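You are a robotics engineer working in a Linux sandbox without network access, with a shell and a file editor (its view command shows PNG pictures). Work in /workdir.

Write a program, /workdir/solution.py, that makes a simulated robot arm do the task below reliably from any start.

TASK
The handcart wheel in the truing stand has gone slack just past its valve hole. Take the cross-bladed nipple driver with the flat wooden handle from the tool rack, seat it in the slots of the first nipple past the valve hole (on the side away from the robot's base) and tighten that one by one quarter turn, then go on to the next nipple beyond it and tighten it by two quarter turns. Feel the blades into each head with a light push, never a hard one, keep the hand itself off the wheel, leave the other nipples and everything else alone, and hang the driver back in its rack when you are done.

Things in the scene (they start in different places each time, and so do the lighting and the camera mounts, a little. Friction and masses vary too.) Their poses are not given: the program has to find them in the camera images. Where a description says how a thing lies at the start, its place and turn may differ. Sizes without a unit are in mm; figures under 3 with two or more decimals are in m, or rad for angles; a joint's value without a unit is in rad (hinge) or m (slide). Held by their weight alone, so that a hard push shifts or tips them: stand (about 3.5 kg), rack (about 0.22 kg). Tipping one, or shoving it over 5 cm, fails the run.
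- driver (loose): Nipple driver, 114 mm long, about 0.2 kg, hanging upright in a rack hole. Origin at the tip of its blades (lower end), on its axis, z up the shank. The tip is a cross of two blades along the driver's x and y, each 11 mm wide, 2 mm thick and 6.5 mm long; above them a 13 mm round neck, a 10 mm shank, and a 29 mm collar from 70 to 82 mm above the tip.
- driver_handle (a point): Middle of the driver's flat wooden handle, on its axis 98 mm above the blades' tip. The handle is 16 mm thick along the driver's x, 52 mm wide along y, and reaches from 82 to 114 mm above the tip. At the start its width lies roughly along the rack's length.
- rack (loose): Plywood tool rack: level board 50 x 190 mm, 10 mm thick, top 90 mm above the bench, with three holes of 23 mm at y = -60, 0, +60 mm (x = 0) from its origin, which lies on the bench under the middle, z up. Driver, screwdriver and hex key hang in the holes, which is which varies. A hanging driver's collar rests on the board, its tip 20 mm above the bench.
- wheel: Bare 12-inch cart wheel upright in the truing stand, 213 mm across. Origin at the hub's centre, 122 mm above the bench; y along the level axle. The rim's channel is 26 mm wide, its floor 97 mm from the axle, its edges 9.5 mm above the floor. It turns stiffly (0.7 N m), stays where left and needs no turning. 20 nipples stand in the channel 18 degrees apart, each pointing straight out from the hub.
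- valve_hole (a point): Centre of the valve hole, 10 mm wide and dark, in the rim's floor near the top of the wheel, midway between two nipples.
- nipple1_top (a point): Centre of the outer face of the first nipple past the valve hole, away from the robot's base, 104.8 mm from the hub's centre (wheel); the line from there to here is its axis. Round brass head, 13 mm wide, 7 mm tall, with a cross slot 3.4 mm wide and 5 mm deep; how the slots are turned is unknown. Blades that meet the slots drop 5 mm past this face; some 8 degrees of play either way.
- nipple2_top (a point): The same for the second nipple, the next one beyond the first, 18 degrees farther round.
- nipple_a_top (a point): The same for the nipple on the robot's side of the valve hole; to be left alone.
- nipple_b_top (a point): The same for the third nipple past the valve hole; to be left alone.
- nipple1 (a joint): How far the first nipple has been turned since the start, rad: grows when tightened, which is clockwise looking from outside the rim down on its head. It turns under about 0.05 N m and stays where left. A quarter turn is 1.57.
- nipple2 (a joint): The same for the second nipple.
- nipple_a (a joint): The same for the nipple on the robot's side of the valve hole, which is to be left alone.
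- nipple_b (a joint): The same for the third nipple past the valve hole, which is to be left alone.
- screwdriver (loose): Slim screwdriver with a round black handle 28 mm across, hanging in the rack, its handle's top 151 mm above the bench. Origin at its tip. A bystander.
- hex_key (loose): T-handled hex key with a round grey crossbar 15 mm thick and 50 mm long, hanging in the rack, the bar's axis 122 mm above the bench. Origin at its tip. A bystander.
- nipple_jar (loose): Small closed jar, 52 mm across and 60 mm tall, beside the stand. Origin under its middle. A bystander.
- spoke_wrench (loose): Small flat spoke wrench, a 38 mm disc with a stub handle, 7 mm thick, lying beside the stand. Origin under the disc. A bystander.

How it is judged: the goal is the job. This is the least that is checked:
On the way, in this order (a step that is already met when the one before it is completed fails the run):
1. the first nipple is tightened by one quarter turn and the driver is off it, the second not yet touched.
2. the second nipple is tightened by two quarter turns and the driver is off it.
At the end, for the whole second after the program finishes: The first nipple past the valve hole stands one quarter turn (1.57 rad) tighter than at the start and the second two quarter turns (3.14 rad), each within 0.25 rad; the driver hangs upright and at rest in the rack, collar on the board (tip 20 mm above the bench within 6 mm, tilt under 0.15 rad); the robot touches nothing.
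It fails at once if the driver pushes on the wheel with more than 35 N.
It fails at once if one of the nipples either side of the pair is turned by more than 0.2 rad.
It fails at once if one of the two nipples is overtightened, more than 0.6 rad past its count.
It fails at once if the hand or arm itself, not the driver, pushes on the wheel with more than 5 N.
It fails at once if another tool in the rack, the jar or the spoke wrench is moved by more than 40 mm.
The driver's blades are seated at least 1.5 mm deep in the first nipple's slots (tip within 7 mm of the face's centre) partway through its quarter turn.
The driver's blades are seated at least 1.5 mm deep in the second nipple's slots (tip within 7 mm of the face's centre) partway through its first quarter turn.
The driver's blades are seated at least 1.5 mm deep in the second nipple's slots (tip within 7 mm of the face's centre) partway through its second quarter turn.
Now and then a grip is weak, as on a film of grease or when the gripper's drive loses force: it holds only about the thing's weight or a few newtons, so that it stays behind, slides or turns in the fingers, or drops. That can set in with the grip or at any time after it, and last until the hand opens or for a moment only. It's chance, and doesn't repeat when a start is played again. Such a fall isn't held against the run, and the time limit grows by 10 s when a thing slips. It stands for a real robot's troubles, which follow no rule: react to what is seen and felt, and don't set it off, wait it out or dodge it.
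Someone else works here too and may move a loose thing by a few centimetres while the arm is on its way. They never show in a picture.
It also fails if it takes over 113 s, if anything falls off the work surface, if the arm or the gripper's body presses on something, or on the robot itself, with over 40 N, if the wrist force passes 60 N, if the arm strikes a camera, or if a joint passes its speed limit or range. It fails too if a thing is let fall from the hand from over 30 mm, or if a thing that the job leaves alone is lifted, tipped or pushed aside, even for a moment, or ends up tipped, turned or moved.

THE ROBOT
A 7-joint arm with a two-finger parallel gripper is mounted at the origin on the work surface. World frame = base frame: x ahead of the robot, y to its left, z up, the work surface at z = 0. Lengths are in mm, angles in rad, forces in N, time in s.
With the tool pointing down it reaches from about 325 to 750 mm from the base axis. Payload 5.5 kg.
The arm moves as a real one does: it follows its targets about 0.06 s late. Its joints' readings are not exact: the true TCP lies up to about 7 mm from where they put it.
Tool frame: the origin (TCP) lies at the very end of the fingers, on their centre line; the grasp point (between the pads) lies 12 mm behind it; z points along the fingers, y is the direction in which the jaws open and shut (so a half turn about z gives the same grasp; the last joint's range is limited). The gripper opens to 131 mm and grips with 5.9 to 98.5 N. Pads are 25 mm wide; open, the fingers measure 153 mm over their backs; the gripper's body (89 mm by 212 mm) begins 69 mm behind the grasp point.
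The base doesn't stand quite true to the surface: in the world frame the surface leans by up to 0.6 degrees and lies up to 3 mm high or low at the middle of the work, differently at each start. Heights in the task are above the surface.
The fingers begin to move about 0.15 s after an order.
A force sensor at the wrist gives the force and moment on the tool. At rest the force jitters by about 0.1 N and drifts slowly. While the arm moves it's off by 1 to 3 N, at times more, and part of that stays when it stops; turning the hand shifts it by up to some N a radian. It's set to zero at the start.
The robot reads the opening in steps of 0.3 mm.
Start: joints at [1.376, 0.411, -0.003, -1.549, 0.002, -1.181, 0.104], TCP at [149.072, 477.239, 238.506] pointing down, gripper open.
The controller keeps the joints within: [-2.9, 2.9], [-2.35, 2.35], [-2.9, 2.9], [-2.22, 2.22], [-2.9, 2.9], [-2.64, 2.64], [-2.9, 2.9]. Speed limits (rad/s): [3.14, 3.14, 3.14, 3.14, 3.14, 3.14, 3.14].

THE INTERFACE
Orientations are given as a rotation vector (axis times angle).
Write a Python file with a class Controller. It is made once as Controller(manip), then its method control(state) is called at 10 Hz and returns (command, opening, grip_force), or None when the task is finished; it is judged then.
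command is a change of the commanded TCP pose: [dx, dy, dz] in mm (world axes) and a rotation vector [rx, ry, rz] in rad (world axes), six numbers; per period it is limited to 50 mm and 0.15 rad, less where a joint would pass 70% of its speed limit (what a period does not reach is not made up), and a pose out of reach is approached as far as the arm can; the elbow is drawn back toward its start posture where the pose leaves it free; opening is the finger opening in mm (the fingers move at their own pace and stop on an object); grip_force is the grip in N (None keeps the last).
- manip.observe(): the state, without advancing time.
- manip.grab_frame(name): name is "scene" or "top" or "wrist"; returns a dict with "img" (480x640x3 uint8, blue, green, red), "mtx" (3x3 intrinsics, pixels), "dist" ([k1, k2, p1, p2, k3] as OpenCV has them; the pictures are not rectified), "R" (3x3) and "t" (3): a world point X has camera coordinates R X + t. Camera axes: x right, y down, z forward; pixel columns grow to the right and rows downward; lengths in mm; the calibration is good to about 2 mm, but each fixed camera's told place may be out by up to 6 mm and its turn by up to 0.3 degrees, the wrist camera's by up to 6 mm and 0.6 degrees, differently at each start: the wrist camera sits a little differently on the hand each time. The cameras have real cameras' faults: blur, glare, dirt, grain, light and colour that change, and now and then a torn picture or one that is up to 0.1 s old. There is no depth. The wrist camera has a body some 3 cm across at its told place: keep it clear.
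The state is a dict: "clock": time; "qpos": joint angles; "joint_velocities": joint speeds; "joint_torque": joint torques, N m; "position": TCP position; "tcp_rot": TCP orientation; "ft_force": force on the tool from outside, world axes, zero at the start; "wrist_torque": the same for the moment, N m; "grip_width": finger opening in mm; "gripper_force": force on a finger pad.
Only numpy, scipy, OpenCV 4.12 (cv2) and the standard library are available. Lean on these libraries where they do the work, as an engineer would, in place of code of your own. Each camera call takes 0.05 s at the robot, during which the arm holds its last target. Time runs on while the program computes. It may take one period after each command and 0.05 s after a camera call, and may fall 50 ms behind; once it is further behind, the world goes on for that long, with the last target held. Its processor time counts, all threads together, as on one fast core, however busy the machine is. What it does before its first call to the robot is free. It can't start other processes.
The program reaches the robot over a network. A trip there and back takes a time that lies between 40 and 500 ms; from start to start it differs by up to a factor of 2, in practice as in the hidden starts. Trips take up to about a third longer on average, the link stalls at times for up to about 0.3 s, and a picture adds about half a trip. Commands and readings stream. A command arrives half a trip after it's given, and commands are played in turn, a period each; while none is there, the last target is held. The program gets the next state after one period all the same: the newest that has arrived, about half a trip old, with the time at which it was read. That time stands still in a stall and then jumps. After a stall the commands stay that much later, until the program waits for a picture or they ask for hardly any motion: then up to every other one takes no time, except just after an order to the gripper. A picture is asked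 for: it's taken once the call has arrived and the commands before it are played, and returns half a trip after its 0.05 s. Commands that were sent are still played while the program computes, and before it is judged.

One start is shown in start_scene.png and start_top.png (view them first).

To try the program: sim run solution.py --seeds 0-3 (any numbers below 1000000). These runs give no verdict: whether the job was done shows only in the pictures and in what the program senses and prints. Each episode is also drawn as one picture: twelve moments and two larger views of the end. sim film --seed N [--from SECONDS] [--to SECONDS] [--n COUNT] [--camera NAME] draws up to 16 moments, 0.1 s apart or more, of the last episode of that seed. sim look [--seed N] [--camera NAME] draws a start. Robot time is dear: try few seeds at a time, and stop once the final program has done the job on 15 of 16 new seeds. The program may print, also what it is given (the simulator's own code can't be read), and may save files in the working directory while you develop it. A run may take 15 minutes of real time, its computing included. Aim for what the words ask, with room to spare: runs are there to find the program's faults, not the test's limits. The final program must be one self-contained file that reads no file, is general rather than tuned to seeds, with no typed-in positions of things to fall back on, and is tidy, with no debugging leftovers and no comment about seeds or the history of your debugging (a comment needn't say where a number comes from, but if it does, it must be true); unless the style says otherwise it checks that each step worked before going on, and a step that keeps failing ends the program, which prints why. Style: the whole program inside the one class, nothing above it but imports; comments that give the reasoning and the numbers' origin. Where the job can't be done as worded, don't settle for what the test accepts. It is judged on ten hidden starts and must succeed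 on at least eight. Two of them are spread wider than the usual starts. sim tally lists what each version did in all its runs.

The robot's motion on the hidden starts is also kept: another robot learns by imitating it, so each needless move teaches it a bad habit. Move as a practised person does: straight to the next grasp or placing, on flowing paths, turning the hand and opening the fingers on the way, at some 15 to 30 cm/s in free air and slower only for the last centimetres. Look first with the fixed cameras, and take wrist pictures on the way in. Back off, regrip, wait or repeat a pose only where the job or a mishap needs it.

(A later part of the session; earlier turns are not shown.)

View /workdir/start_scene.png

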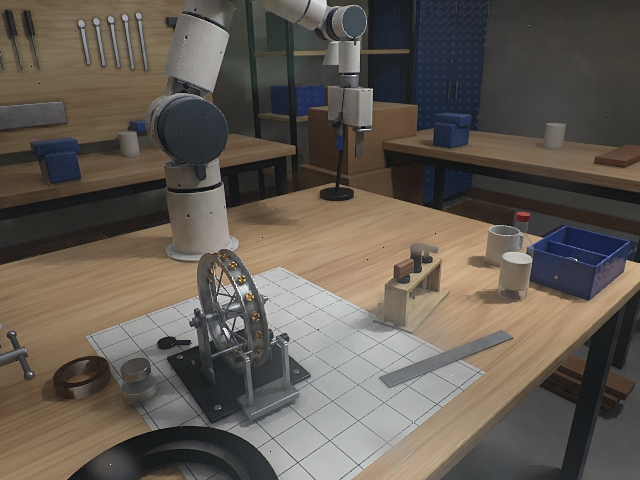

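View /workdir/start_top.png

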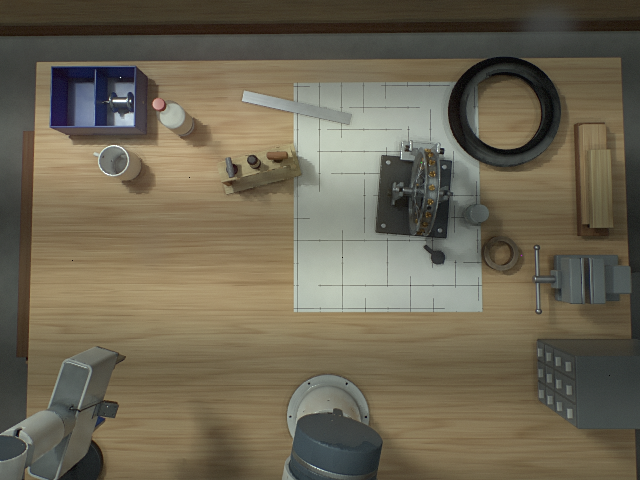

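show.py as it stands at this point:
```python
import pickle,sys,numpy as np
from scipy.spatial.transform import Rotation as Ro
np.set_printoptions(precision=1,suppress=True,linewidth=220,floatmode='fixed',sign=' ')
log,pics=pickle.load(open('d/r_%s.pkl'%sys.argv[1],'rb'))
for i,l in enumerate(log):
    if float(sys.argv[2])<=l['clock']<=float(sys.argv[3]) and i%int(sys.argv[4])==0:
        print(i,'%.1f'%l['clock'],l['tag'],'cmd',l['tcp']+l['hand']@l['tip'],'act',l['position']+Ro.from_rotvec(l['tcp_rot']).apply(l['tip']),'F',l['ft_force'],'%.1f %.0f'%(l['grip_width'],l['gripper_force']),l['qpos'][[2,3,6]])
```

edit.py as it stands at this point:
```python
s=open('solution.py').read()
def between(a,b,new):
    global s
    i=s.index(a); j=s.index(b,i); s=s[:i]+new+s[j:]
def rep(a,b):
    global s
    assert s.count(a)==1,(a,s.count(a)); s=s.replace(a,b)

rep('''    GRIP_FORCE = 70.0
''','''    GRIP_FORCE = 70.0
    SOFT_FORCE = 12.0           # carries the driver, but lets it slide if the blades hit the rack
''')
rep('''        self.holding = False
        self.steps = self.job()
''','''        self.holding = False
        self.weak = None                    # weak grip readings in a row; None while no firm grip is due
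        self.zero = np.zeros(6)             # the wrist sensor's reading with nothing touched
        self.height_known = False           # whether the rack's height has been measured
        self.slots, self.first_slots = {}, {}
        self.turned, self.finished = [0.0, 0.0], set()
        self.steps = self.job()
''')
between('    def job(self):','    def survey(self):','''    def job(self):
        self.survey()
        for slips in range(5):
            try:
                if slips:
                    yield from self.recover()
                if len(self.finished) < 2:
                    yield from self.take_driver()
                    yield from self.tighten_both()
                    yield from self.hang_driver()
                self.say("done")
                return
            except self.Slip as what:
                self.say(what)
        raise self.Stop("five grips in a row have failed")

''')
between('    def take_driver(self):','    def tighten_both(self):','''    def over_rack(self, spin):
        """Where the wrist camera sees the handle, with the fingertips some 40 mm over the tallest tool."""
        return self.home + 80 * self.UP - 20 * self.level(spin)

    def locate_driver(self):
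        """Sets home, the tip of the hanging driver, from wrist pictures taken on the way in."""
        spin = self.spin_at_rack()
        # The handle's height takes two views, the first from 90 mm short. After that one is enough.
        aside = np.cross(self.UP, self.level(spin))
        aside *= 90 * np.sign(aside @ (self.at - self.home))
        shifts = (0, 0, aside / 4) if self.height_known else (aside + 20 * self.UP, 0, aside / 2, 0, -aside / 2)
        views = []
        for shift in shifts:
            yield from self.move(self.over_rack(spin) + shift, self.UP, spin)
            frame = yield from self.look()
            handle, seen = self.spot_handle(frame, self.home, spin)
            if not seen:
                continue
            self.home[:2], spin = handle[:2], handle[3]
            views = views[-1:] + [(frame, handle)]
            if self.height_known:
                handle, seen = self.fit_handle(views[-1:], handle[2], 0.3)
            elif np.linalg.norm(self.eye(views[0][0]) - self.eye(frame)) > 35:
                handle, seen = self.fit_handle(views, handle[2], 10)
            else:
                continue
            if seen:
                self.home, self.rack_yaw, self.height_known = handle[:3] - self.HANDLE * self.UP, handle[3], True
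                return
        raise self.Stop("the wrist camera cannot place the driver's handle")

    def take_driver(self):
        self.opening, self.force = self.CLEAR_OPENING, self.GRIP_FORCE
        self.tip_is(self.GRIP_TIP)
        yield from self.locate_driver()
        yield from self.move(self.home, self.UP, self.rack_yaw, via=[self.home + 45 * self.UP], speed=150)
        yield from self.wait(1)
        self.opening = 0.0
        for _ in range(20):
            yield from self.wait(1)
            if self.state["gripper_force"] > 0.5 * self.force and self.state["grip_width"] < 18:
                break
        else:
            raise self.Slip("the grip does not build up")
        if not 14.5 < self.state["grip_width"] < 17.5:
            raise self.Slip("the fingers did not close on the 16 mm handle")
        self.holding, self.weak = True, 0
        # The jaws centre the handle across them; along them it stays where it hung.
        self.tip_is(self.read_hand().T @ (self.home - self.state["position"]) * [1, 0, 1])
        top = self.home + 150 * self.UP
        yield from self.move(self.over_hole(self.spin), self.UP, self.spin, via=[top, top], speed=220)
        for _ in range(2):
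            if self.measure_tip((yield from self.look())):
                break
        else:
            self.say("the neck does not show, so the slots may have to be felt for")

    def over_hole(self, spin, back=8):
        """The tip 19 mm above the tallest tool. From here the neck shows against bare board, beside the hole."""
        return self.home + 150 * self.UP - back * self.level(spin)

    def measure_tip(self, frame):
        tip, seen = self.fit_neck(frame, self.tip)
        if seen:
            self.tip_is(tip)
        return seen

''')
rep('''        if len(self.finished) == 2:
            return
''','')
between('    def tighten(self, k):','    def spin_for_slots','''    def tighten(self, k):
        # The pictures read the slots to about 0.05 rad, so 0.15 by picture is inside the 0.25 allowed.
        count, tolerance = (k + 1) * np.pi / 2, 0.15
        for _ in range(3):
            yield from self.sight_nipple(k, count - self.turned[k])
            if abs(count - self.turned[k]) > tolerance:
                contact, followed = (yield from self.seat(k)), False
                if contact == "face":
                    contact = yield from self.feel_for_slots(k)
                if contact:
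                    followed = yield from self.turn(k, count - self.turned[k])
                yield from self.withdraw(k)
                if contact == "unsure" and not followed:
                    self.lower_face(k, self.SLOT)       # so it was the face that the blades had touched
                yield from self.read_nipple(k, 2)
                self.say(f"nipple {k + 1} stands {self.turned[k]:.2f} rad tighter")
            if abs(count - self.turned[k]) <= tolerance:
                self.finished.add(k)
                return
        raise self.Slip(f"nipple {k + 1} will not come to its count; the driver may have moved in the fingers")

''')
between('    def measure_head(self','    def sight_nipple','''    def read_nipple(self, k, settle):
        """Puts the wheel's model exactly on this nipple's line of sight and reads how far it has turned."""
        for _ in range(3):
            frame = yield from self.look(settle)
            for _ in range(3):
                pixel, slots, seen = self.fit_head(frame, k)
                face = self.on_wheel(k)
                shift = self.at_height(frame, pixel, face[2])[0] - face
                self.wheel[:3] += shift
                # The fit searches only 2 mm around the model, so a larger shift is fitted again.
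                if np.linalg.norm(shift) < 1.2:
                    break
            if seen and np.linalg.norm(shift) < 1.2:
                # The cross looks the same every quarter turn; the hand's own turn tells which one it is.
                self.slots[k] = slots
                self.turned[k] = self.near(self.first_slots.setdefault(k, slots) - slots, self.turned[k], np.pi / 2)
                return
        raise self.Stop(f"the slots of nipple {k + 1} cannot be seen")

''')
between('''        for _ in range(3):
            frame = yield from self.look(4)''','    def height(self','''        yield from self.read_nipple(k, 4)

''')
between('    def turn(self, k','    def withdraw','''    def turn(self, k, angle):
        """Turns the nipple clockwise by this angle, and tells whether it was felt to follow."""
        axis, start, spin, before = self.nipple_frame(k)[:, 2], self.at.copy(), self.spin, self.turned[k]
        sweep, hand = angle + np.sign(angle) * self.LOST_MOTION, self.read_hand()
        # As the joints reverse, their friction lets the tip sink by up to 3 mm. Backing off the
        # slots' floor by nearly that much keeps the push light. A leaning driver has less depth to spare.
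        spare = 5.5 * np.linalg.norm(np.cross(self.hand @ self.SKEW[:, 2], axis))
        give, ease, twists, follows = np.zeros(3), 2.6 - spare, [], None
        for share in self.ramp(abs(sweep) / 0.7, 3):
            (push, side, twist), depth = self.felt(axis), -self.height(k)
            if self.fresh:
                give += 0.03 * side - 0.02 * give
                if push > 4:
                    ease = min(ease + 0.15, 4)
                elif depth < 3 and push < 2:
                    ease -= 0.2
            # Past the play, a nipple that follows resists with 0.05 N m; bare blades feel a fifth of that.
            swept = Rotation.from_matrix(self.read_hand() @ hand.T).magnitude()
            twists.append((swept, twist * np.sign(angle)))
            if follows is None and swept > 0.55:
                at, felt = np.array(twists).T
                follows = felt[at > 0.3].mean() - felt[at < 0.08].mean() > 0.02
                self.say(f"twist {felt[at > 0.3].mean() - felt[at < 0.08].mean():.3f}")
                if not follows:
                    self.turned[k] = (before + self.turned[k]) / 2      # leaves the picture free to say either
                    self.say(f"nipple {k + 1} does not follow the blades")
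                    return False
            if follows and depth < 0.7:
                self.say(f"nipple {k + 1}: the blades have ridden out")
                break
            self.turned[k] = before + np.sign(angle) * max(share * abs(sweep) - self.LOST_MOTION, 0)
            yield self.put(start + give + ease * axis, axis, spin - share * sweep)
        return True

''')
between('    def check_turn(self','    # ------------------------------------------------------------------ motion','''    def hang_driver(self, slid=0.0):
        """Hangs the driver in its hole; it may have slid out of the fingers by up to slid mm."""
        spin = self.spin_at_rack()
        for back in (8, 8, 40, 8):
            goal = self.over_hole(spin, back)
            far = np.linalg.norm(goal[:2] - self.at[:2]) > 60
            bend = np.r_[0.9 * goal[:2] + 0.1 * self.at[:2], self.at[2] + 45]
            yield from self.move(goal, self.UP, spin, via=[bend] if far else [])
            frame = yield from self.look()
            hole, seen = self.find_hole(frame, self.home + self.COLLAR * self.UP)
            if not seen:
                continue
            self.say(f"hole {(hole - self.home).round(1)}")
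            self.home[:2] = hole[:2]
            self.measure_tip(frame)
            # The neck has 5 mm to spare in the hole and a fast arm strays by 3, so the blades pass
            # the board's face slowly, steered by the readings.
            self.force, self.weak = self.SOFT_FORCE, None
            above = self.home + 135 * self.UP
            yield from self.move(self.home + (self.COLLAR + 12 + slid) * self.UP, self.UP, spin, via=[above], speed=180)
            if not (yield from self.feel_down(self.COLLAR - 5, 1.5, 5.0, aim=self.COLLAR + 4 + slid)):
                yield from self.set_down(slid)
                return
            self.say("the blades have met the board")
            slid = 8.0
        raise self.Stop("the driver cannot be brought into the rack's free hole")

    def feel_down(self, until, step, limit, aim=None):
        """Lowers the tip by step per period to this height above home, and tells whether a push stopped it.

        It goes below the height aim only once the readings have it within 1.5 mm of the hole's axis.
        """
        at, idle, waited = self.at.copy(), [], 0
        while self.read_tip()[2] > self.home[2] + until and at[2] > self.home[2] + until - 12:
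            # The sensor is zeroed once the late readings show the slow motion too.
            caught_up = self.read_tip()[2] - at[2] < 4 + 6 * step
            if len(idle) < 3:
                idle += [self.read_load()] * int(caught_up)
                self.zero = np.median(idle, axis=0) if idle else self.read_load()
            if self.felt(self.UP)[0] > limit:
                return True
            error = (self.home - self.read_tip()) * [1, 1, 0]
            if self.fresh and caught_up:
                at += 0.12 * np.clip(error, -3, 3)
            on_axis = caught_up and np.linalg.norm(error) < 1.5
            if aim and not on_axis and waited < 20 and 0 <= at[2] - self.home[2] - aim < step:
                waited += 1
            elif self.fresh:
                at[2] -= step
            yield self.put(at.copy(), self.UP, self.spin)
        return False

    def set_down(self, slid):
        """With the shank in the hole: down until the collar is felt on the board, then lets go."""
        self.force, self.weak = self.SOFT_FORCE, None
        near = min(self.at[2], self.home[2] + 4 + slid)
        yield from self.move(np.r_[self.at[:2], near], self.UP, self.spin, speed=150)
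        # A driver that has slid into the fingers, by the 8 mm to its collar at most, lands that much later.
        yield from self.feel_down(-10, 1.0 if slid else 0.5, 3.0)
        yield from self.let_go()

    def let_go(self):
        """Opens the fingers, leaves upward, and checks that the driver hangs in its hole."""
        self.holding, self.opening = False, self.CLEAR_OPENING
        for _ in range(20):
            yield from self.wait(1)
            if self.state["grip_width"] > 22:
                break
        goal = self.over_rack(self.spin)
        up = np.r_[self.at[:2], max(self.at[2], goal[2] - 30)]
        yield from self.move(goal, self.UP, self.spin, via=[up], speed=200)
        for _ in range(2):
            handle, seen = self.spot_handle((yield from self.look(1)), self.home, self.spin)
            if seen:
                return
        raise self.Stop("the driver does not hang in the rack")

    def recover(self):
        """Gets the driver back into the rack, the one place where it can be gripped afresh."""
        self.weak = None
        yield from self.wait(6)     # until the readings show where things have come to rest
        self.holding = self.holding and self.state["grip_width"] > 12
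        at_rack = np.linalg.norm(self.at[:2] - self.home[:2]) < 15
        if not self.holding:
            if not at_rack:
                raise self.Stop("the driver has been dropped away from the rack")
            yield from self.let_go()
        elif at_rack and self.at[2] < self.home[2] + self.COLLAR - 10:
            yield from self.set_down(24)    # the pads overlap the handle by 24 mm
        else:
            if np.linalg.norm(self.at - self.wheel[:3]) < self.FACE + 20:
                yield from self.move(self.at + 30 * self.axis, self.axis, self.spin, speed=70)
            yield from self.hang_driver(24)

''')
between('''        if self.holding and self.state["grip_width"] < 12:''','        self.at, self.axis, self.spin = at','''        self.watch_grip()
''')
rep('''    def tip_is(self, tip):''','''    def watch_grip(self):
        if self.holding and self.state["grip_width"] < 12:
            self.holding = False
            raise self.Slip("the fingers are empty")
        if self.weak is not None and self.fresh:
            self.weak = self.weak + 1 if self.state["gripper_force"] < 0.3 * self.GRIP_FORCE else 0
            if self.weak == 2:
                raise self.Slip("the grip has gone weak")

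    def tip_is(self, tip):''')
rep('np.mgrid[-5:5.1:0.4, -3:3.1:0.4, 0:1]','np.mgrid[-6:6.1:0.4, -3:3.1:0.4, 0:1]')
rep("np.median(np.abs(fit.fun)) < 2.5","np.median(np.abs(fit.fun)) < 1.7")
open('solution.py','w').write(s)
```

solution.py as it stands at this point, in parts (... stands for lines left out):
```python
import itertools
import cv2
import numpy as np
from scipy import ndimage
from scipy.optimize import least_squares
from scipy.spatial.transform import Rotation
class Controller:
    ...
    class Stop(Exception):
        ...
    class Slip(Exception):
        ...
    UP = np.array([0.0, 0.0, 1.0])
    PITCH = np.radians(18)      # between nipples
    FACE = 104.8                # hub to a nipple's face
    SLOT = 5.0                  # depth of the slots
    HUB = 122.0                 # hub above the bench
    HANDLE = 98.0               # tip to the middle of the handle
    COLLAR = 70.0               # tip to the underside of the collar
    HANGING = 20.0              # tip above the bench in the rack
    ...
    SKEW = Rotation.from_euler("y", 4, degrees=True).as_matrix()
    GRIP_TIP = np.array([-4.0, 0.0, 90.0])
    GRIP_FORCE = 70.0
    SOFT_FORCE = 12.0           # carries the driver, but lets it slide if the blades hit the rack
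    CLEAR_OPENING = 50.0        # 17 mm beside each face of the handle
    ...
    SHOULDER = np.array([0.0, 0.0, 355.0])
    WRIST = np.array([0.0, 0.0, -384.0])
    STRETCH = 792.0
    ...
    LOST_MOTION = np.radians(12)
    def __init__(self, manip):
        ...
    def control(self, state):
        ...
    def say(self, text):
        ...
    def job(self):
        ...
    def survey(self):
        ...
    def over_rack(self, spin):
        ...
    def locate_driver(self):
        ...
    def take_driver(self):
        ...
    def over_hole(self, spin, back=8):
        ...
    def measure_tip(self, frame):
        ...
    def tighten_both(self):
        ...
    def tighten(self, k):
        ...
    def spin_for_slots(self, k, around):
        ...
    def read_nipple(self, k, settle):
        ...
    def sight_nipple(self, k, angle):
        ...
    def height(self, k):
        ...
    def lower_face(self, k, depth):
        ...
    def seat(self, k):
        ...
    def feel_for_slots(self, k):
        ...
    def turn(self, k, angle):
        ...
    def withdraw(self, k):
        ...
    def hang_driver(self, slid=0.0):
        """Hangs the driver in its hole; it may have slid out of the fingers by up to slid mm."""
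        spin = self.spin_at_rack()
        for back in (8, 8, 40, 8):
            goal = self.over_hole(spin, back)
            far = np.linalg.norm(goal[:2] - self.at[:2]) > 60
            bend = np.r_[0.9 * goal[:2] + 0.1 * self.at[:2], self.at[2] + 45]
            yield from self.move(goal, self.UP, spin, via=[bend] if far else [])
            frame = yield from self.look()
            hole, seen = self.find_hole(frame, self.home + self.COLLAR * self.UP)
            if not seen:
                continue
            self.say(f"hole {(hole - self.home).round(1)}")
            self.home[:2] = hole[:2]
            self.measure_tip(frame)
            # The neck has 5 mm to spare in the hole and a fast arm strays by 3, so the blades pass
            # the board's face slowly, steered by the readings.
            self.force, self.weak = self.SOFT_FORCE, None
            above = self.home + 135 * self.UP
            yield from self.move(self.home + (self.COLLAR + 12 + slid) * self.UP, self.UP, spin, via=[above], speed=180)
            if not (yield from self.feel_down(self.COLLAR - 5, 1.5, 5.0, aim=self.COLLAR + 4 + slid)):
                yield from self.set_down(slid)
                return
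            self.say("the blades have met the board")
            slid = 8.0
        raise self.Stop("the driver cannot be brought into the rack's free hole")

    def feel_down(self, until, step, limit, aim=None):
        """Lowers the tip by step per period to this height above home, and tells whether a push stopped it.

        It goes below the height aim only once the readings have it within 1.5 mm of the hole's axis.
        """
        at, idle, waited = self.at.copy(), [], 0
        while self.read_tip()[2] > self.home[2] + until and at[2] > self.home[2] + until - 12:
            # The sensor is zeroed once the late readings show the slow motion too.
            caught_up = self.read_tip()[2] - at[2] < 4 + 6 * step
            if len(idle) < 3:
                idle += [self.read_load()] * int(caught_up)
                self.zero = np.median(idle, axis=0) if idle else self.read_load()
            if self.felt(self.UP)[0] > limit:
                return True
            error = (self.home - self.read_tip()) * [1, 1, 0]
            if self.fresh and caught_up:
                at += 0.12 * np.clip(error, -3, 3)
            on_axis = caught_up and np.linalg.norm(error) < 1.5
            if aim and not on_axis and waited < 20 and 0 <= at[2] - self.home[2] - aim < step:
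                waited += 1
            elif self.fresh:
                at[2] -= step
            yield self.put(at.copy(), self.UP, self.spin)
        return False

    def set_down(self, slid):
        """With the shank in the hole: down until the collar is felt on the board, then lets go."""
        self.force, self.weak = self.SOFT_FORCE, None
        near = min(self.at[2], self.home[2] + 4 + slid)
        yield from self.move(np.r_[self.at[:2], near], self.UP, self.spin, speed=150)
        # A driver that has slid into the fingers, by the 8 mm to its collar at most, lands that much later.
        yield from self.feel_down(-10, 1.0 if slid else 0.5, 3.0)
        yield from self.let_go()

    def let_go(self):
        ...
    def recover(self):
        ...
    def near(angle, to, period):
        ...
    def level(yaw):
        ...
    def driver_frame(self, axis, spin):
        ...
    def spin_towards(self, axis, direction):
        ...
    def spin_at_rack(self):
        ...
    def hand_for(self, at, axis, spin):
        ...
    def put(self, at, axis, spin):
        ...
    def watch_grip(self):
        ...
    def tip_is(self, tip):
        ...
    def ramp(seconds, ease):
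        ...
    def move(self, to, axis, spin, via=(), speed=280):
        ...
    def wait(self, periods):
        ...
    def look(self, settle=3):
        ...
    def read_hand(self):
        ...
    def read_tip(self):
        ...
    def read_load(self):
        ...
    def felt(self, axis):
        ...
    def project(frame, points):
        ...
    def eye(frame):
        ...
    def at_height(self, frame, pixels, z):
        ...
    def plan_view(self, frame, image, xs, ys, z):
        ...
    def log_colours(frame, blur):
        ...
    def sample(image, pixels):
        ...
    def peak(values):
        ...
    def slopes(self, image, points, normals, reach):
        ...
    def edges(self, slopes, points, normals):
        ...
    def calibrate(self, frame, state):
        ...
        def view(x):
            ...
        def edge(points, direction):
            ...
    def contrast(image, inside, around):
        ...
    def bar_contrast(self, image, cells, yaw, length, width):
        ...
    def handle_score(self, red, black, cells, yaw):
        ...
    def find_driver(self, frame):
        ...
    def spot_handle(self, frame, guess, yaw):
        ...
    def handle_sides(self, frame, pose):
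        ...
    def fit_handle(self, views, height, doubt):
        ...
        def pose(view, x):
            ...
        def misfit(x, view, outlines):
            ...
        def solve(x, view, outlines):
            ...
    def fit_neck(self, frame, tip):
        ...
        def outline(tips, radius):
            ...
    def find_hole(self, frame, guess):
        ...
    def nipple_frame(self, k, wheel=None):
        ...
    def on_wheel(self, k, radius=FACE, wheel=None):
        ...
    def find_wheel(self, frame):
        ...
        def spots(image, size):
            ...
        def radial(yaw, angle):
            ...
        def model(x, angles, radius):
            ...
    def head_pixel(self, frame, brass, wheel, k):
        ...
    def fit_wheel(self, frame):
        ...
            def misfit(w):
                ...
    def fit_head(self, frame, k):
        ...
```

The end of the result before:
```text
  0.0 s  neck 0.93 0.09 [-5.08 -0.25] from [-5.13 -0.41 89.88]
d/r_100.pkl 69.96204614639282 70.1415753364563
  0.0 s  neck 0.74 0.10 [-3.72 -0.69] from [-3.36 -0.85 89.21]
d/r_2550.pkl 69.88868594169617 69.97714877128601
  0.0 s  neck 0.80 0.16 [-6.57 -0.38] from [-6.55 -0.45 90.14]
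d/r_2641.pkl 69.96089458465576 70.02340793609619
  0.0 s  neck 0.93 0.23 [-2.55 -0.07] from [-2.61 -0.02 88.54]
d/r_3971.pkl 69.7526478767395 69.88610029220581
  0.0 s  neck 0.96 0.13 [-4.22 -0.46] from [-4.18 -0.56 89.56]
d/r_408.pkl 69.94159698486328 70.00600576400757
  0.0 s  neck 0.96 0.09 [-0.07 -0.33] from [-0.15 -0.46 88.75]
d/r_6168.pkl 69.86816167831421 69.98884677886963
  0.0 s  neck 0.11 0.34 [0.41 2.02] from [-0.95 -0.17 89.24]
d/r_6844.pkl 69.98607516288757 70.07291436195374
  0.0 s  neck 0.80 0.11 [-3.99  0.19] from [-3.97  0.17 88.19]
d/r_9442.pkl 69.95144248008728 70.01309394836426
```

```bash
cd /workdir && cat > edit2.py <<'E'
exec(open('edit.py').read().split("rep('''    GRIP_FORCE")[0])
rep("self.feel_down(self.COLLAR - 5, 1.5, 5.0, aim=self.COLLAR + 4 + slid)):","self.feel_down(self.COLLAR - 14 - min(slid, 8), 1.5, 5.0, self.COLLAR + 4 + slid)):")
rep("        while self.read_tip()[2] > self.home[2] + until and at[2] > self.home[2] + until - 12:","        while at[2] > self.home[2] + until:")
rep('''        # A driver that has slid into the fingers, by the 8 mm to its collar at most, lands that much later.
        yield from self.feel_down(-10,''','''        # No lower than 5 mm past the pose it was gripped in: at 8 the fingertips could meet the collar.
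        yield from self.feel_down(-5,''')
open('solution.py','w').write(s)
E
python3 edit2.py && python3 mkdev.py && sim run dev.py --seeds 5-6 | grep -v -E "head [01]|drawn"; sim run dev.py --seeds 1-1 | grep -v -E "head [01]|drawn"
```

```text
seed 5: ran (51.06 s, 0.97 s of it while the program computed)
  peaks (forces smoothed over 0.04 s; joint_speed as a share of its limit): {'wrist_N': 18.08, 'joint_speed': 0.42}
  printed:
    key 8044
      4.7 s  handle [487.15 160.77 114.93   1.08] [  1.33 114.93   1.08   1.63] res 0.5 apart 2.2
      8.4 s  neck 0.71 0.10 [-1.07 -0.06] from [-4.36  0.   88.36]
     10.4 s  wheel [470.94 -14.71 116.35  -0.36  -0.2 ] res [-0.5  0.1 -0.1 -0.1  0.4  0.   0.2  0.  -0.6 -0.1]
     17.9 s  wall at 0.1
     19.8 s  nipple 1: touch at -4.2 mm, floor
     21.1 s  twist 0.035
     23.9 s  nipple 1 stands 1.51 rad tighter
     33.0 s  wall at -3.0
     33.9 s  nipple 2: touch at -4.8 mm, floor
     35.2 s  twist 0.061
     40.3 s  nipple 2 stands 3.12 rad tighter
     43.1 s  hole score 0.60
     43.1 s  hole [ 1.4  4.2 70. ]
     43.1 s  neck 0.60 0.08 [-1.08 -0.13] from [-1.07 -0.06 88.36]
     49.3 s  done
seed 6: ran (54.46 s, 1.02 s of it while the program computed)
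  peaks (forces smoothed over 0.04 s; joint_speed as a share of its limit): {'wrist_N': 16.96, 'joint_speed': 0.36}
  printed:
    key 2359
      5.6 s  handle [693.73 136.79 114.15   1.66] [  1.87 114.15   1.66   0.9 ] res 0.5 apart 1.3
      9.4 s  neck 0.58 0.16 [-4.16 -0.25] from [-3.41  0.   89.81]
     12.2 s  wheel [ 474.33 -225.91  119.3     0.01   -0.1 ] res [ 0.2  0.   0.  -0.1 -0.1  0.1 -0.1 -0.   0.3 -0. ]
     20.9 s  wall at -2.8
     22.3 s  nipple 1: touch at -5.0 mm, floor
     23.6 s  twist 0.060
     26.4 s  nipple 1 stands 1.56 rad tighter
     35.2 s  wall at -2.6
     36.1 s  nipple 2: touch at -3.8 mm, floor
     37.4 s  twist 0.052
     42.4 s  nipple 2 stands 3.19 rad tighter
     45.3 s  hole score 0.39
     45.3 s  hole [ 0.7 -0.7 70. ]
     45.3 s  neck 0.74 0.35 [-4.19 -0.2 ] from [-4.16 -0.25 89.81]
     52.5 s  done
2 run
seed 1: ran (50.14 s, 0.88 s of it while the program computed)
  peaks (forces smoothed over 0.04 s; joint_speed as a share of its limit): {'wrist_N': 20.5, 'joint_speed': 0.49}
  printed:
    key 2641
      4.7 s  handle [488.98 228.45 114.45   1.51] [  0.6  114.45   1.51   1.01] res 0.5 apart 2.5
      8.6 s  neck 0.75 0.17 [-3.2 -0.4] from [-2.34  0.   90.59]
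     11.5 s  wheel [ 597.01 -192.2   116.44   -0.18    0.03] res [-0.6 -0.3  0.2  0.4  0.3  0.2  0.  -0.2 -0.5 -0.1]
     19.1 s  nipple 1: touch at -4.4 mm, unsure
     20.3 s  twist 0.046
     23.2 s  nipple 1 stands 1.56 rad tighter
     32.3 s  nipple 2: touch at -3.3 mm, unsure
     33.6 s  twist 0.049
     38.6 s  nipple 2 stands 3.13 rad tighter
     41.5 s  hole score 0.81
     41.5 s  hole [ 0.  0. 70.]
     41.5 s  neck 0.82 0.13 [-3.17 -0.39] from [-3.2  -0.4  90.59]
     48.3 s  done
1 run
```

```bash
cd /workdir && python3 show.py 2359 44 60 1 | cut -c1-170; python3 plot.py 2641 8044
```

View /workdir/z1.png

```text
387 44.1 hang_driver/move cmd [ 638.4   39.3  244.4] act [571.0 -91.4 254.1] F [ 0.9  0.9  0.2] 15.7 70 [ 0.2 -0.8  1.9]
388 44.2 hang_driver/move cmd [ 650.5   62.8  238.2] act [581.1 -71.5 256.2] F [ 2.1 -2.4  0.3] 15.7 70 [ 0.2 -0.8  1.9]
389 44.3 hang_driver/move cmd [ 662.3   85.6  229.5] act [596.1 -44.2 256.8] F [ 1.2 -0.3 -2.5] 15.7 70 [ 0.3 -0.8  1.9]
390 44.4 hang_driver/move cmd [ 673.4  107.0  217.2] act [607.1 -22.2 253.9] F [-0.6 -1.1 -2.0] 15.7 70 [ 0.3 -0.8  1.9]
391 44.5 hang_driver/move cmd [ 682.6  124.6  201.8] act [ 621.5    5.7  250.5] F [-0.8 -0.5 -1.7] 15.7 70 [ 0.3 -0.7  1.9]
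392 44.6 hang_driver/move cmd [ 688.5  136.0  186.4] act [ 634.0   29.6  246.8] F [ 1.0 -0.6 -1.6] 15.7 70 [ 0.4 -0.7  1.9]
393 44.7 hang_driver/move cmd [ 691.5  141.8  174.6] act [ 646.3   53.2  241.1] F [-0.3 -1.3 -3.4] 15.7 70 [ 0.4 -0.7  1.9]
394 44.8 hang_driver/move cmd [ 692.7  144.2  168.0] act [ 656.4   72.6  234.4] F [ 2.3 -1.5 -2.3] 15.7 70 [ 0.4 -0.7  1.9]
395 44.9 hang_driver/move cmd [ 693.0  144.8  166.1] act [ 666.0   91.3  225.6] F [ 0.6 -1.8 -1.2] 15.7 70 [ 0.4 -0.6  1.9]
396 45.0 hang_driver/look/look/wait cmd [ 693.0  144.8  166.1] act [ 675.7  110.8  213.1] F [-1.9 -1.4 -2.3] 15.7 70 [ 0.4 -0.6  1.9]
397 45.1 hang_driver/look/look/wait cmd [ 693.0  144.8  166.1] act [ 688.6  134.0  192.3] F [ 0.0 -0.9 -2.4] 15.7 70 [ 0.4 -0.7  1.9]
398 45.2 hang_driver/look/look/wait cmd [ 693.0  144.8  166.1] act [ 691.5  144.2  178.9] F [-0.9  0.0 -2.0] 15.7 70 [ 0.4 -0.7  1.9]
399 45.3 hang_driver/move cmd [ 693.2  143.6  163.8] act [ 693.6  146.3  169.5] F [ 0.3 -0.6 -2.7] 15.7 70 [ 0.4 -0.7  1.8]
400 45.9 hang_driver/move cmd [ 693.6  140.8  155.6] act [ 692.5  143.6  164.7] F [ 0.0 -1.0 -1.8] 15.7 70 [ 0.4 -0.7  1.8]
401 46.0 hang_driver/move cmd [ 694.1  138.2  141.3] act [ 692.4  143.6  164.6] F [-0.0 -0.7 -1.5] 15.7 70 [ 0.4 -0.7  1.8]
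402 46.1 hang_driver/move cmd [ 694.3  136.7  124.1] act [ 692.4  143.6  164.5] F [-0.2 -0.7 -1.7] 16.0 12 [ 0.4 -0.7  1.8]
403 46.2 hang_driver/move cmd [ 694.4  136.2  109.5] act [ 692.8  143.7  163.8] F [ 0.1 -0.8 -1.3] 16.0 12 [ 0.4 -0.7  1.8]
404 46.3 hang_driver/move cmd [ 694.4  136.1  100.8] act [ 693.8  142.0  157.7] F [-0.4 -1.4 -0.9] 16.0 12 [ 0.4 -0.8  1.8]
405 46.4 hang_driver/move cmd [ 694.4  136.1   98.1] act [ 694.7  137.8  147.7] F [-1.0 -1.7 -1.2] 16.0 12 [ 0.4 -0.8  1.8]
406 46.5 hang_driver/feel_down cmd [ 694.4  136.1   96.6] act [ 696.3  135.2  133.3] F [ 0.3 -2.4  0.2] 16.0 12 [ 0.4 -0.8  1.8]
407 46.6 hang_driver/feel_down cmd [ 694.4  136.1   95.1] act [ 695.5  134.4  117.3] F [-0.2 -1.0 -2.9] 16.0 12 [ 0.4 -0.9  1.8]
408 46.7 hang_driver/feel_down cmd [ 694.4  136.4   93.6] act [ 695.0  133.5  106.1] F [-0.1 -1.2 -2.9] 16.0 12 [ 0.4 -0.9  1.8]
409 46.8 hang_driver/feel_down cmd [ 694.3  136.8   92.1] act [ 694.9  133.1  100.4] F [-0.2 -1.3 -2.2] 16.0 12 [ 0.4 -0.9  1.8]
410 46.9 hang_driver/feel_down cmd [ 694.2  137.1   90.6] act [ 695.5  133.1   98.9] F [ 0.1 -1.2 -2.2] 16.0 12 [ 0.4 -0.9  1.8]
411 47.0 hang_driver/feel_down cmd [ 694.0  137.5   90.6] act [ 695.4  132.6   96.7] F [ 0.1 -1.6 -1.5] 16.0 12 [ 0.3 -0.9  1.8]
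412 47.1 hang_driver/feel_down cmd [ 694.0  137.8   90.6] act [ 695.1  132.8   95.0] F [ 0.1 -1.0 -1.6] 16.0 12 [ 0.3 -0.9  1.8]
413 47.2 hang_driver/feel_down cmd [ 694.0  138.1   90.6] act [ 694.6  134.2   93.1] F [-0.5 -1.2 -2.1] 16.0 12 [ 0.3 -0.9  1.8]
414 47.3 hang_driver/feel_down cmd [ 694.0  138.2   89.1] act [ 694.3  135.2   91.1] F [ 0.1 -1.5 -2.1] 16.0 12 [ 0.3 -0.9  1.8]
415 47.4 hang_driver/feel_down cmd [ 694.1  138.2   87.6] act [ 693.8  135.6   90.4] F [-0.2 -0.8 -2.3] 16.0 12 [ 0.3 -0.9  1.8]
416 47.5 hang_driver/feel_down cmd [ 694.1  138.3   86.1] act [ 693.8  136.0   90.6] F [ 0.1 -0.8 -1.7] 16.0 12 [ 0.3 -0.9  1.8]
417 47.6 hang_driver/feel_down cmd [ 694.2  138.2   84.6] act [ 693.5  136.4   90.5] F [-0.4 -0.9 -1.7] 16.0 12 [ 0.3 -0.9  1.8]
418 47.7 hang_driver/feel_down cmd [ 694.2  138.1   83.1] act [ 694.6  136.7   90.1] F [ 0.4 -0.9 -1.6] 16.0 12 [ 0.3 -0.9  1.8]
419 47.8 hang_driver/feel_down cmd [ 694.3  138.1   81.6] act [ 694.1  136.5   87.9] F [ 0.1 -0.9 -2.0] 16.0 12 [ 0.3 -0.9  1.8]
420 47.9 hang_driver/feel_down cmd [ 694.3  138.0   80.1] act [ 694.0  136.6   86.3] F [ 0.1 -0.9 -1.8] 16.0 12 [ 0.3 -0.9  1.8]
421 47.9 hang_driver/feel_down cmd [ 694.4  138.0   78.6] act [ 694.1  136.6   85.6] F [-0.0 -1.0 -1.9] 16.0 12 [ 0.3 -0.9  1.8]
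422 47.9 hang_driver/feel_down cmd [ 694.4  138.0   78.6] act [ 694.1  136.6   85.6] F [-0.0 -1.0 -1.9] 16.0 12 [ 0.3 -0.9  1.8]
423 48.2 hang_driver/feel_down cmd [ 694.4  137.9   77.1] act [ 694.2  136.4   81.9] F [ 0.1 -0.8 -1.5] 16.0 12 [ 0.3 -0.9  1.8]
424 48.3 hang_driver/feel_down cmd [ 694.4  137.9   75.6] act [ 693.9  136.4   81.3] F [-0.6 -1.1 -1.8] 16.0 12 [ 0.3 -0.9  1.8]
425 48.4 hang_driver/feel_down cmd [ 694.4  137.9   74.1] act [ 694.5  136.5   81.5] F [-0.3 -0.6 -1.2] 16.0 12 [ 0.3 -0.9  1.8]
426 48.5 hang_driver/feel_down cmd [ 694.4  137.8   72.6] act [ 694.6  136.3   80.1] F [ 0.1 -0.7 -1.4] 16.0 12 [ 0.3 -0.9  1.8]
427 48.6 hang_driver/feel_down cmd [ 694.5  137.8   71.1] act [ 694.1  136.3   78.2] F [-0.0 -0.7 -1.9] 16.0 12 [ 0.3 -0.9  1.8]
428 48.7 hang_driver/set_down/move cmd [ 694.5  137.8   69.2] act [ 694.3  136.3   76.3] F [-0.6 -0.9 -1.7] 16.0 12 [ 0.3 -0.9  1.8]
429 48.8 hang_driver/set_down/move cmd [ 694.5  137.8   62.8] act [ 694.3  136.3   74.9] F [ 0.0 -0.7 -2.0] 16.0 12 [ 0.3 -0.9  1.8]
430 48.9 hang_driver/set_down/move cmd [ 694.5  137.8   52.0] act [ 694.3  136.2   73.9] F [-0.5 -1.2 -1.8] 16.0 12 [ 0.3 -0.9  1.8]
431 49.0 hang_driver/set_down/move cmd [ 694.5  137.8   39.3] act [ 694.3  136.2   72.1] F [ 0.0 -1.1 -1.8] 16.0 12 [ 0.3 -0.9  1.8]
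432 49.1 hang_driver/set_down/move cmd [ 694.5  137.8   28.5] act [ 694.5  136.2   70.3] F [-0.1 -0.7 -1.8] 16.0 12 [ 0.3 -0.9  1.8]
433 49.2 hang_driver/set_down/move cmd [ 694.5  137.8   22.1] act [ 695.2  136.2   67.7] F [ 0.1 -1.3 -1.4] 16.0 12 [ 0.3 -0.9  1.8]
434 49.3 hang_driver/set_down/move cmd [ 694.5  137.8   20.1] act [ 695.2  136.3   59.6] F [ 0.4 -0.0 -0.6] 16.0 12 [ 0.3 -0.9  1.8]
435 49.4 hang_driver/set_down/feel_down cmd [ 694.5  137.8   19.6] act [ 694.3  136.2   45.9] F [ 1.4 -0.2 -1.2] 16.0 12 [ 0.3 -1.0  1.8]
436 49.5 hang_driver/set_down/feel_down cmd [ 694.5  137.8   19.1] act [ 693.4  136.1   33.7] F [-0.7 -0.4 -1.5] 16.0 12 [ 0.3 -1.0  1.8]
437 49.6 hang_driver/set_down/feel_down cmd [ 694.6  137.8   18.6] act [ 693.0  136.0   23.5] F [ 0.2 -1.7 -2.4] 16.0 12 [ 0.3 -1.0  1.8]
438 49.7 hang_driver/set_down/feel_down cmd [ 694.7  137.8   18.1] act [ 693.4  136.1   19.9] F [-0.3 -1.3 -2.2] 16.0 12 [ 0.3 -1.0  1.8]
439 49.8 hang_driver/set_down/feel_down cmd [ 694.7  137.8   17.6] act [ 694.5  136.1   19.8] F [-0.3 -0.8 -1.4] 16.0 12 [ 0.3 -1.0  1.8]
440 49.9 hang_driver/set_down/feel_down cmd [ 694.7  137.8   17.1] act [ 694.6  136.2   19.7] F [-0.4 -0.8 -2.2] 16.0 12 [ 0.3 -1.0  1.8]
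441 50.0 hang_driver/set_down/feel_down cmd [ 694.7  137.8   16.6] act [ 694.9  136.2   19.8] F [-0.2 -0.7 -1.8] 16.0 12 [ 0.3 -1.0  1.8]
442 50.1 hang_driver/set_down/feel_down cmd [ 694.6  137.8   16.1] act [ 694.6  136.1   18.6] F [-0.6 -0.5 -2.0] 16.0 12 [ 0.3 -1.0  1.8]
443 50.2 hang_driver/set_down/feel_down cmd [ 694.6  137.8   15.6] act [ 694.6  136.0   17.9] F [-0.1 -0.8 -1.8] 16.0 12 [ 0.3 -1.0  1.8]
444 50.3 hang_driver/set_down/feel_down cmd [ 694.6  137.8   15.1] act [ 694.6  136.2   17.4] F [-0.3 -0.7 -1.8] 16.0 12 [ 0.3 -1.0  1.8]
445 50.4 hang_driver/set_down/feel_down cmd [ 694.5  137.8   14.6] act [ 694.9  136.2   17.2] F [-0.0 -1.0 -1.9] 16.0 12 [ 0.3 -1.0  1.8]
446 50.5 hang_driver/set_down/feel_down cmd [ 694.5  137.8   14.1] act [ 694.7  136.1   16.7] F [-0.1 -0.6 -1.9] 16.0 12 [ 0.3 -1.0  1.8]
447 50.6 hang_driver/set_down/feel_down cmd [ 694.5  137.8   13.6] act [ 694.6  136.2   15.9] F [-0.0 -0.9 -1.7] 16.0 12 [ 0.3 -1.0  1.8]
448 50.7 hang_driver/set_down/feel_down cmd [ 694.5  137.8   13.1] act [ 694.6  136.1   15.7] F [-0.6 -1.0  0.4] 16.0 12 [ 0.3 -1.0  1.8]
449 50.8 hang_driver/set_down/let_go/wait cmd [ 694.5  137.8   13.1] act [ 694.6  136.1   15.6] F [-1.5 -0.6  4.0] 16.0 12 [ 0.3 -1.0  1.8]
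450 50.9 hang_driver/set_down/let_go/wait cmd [ 694.5  137.8   13.1] act [ 694.7  136.1   15.6] F [-2.9 -0.4  8.9] 16.0 12 [ 0.3 -1.0  1.8]
451 51.0 hang_driver/set_down/let_go/wait cmd [ 694.5  137.8   13.1] act [ 694.7  136.1   15.5] F [-3.8 -0.4 11.6] 16.0 12 [ 0.3 -1.0  1.8]
452 51.1 hang_driver/set_down/let_go/wait cmd [ 694.5  137.8   13.1] act [ 694.8  136.1   15.5] F [-4.8 -0.3 14.9] 16.0 12 [ 0.3 -1.0  1.8]
453 51.2 hang_driver/set_down/let_go/wait cmd [ 694.5  137.8   13.1] act [ 694.8  136.1   15.5] F [-5.3 -0.3 16.4] 16.0 12 [ 0.3 -1.0  1.8]
454 51.3 hang_driver/set_down/let_go/wait cmd [ 694.5  137.8   13.1] act [ 695.5  136.4   14.3] F [ 0.6 -0.8 -0.6] 21.0 0 [ 0.3 -1.0  1.8]
455 51.4 hang_driver/set_down/let_go/move cmd [ 694.5  137.8   14.4] act [ 694.6  136.1   13.0] F [-0.0 -0.8  0.1] 37.8 0 [ 0.3 -1.0  1.8]
456 51.5 hang_driver/set_down/let_go/move cmd [ 694.5  137.8   18.9] act [ 694.5  136.0   12.9] F [ 0.1 -0.6 -0.0] 48.7 0 [ 0.3 -1.0  1.8]
457 51.6 hang_driver/set_down/let_go/move cmd [ 694.4  138.1   27.5] act [ 694.5  136.0   13.0] F [ 0.0 -0.9  0.2] 49.8 0 [ 0.3 -1.0  1.8]
458 51.7 hang_driver/set_down/let_go/move cmd [ 694.3  139.1   40.2] act [ 694.4  136.0   12.9] F [ 0.1 -1.2  0.1] 49.8 0 [ 0.3 -1.0  1.8]
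459 51.8 hang_driver/set_down/let_go/move cmd [ 694.1  141.4   56.0] act [ 694.4  136.3   13.0] F [ 0.2 -0.8  0.5] 50.1 0 [ 0.3 -1.0  1.8]
460 51.9 hang_driver/set_down/let_go/move cmd [ 693.7  145.2   71.4] act [ 692.8  135.9   12.9] F [-0.3 -0.0  0.9] 50.1 0 [ 0.3 -1.0  1.8]
461 52.0 hang_driver/set_down/let_go/move cmd [ 693.3  149.5   83.4] act [ 690.2  134.9   13.7] F [ 0.1 -0.0  0.1] 50.1 0 [ 0.3 -1.0  1.8]
462 52.1 hang_driver/set_down/let_go/move cmd [ 692.9  153.2   91.2] act [ 690.4  133.0   23.3] F [-0.8 -0.7 -0.1] 50.1 0 [ 0.3 -1.0  1.8]
463 52.2 hang_driver/set_down/let_go/move cmd [ 692.7  155.4   95.1] act [ 693.1  134.9   42.9] F [ 0.8 -0.5  0.4] 50.1 0 [ 0.3 -0.9  1.8]
464 52.3 hang_driver/set_down/let_go/move cmd [ 692.6  156.0   96.1] act [ 693.3  140.1   62.7] F [-0.2 -0.5  0.5] 50.1 0 [ 0.3 -0.9  1.8]
465 52.4 hang_driver/set_down/let_go/look/look/wait cmd [ 692.6  156.0   96.1] act [ 693.0  144.3   75.1] F [-0.6 -0.6  0.5] 50.1 0 [ 0.3 -0.9  1.8]
```

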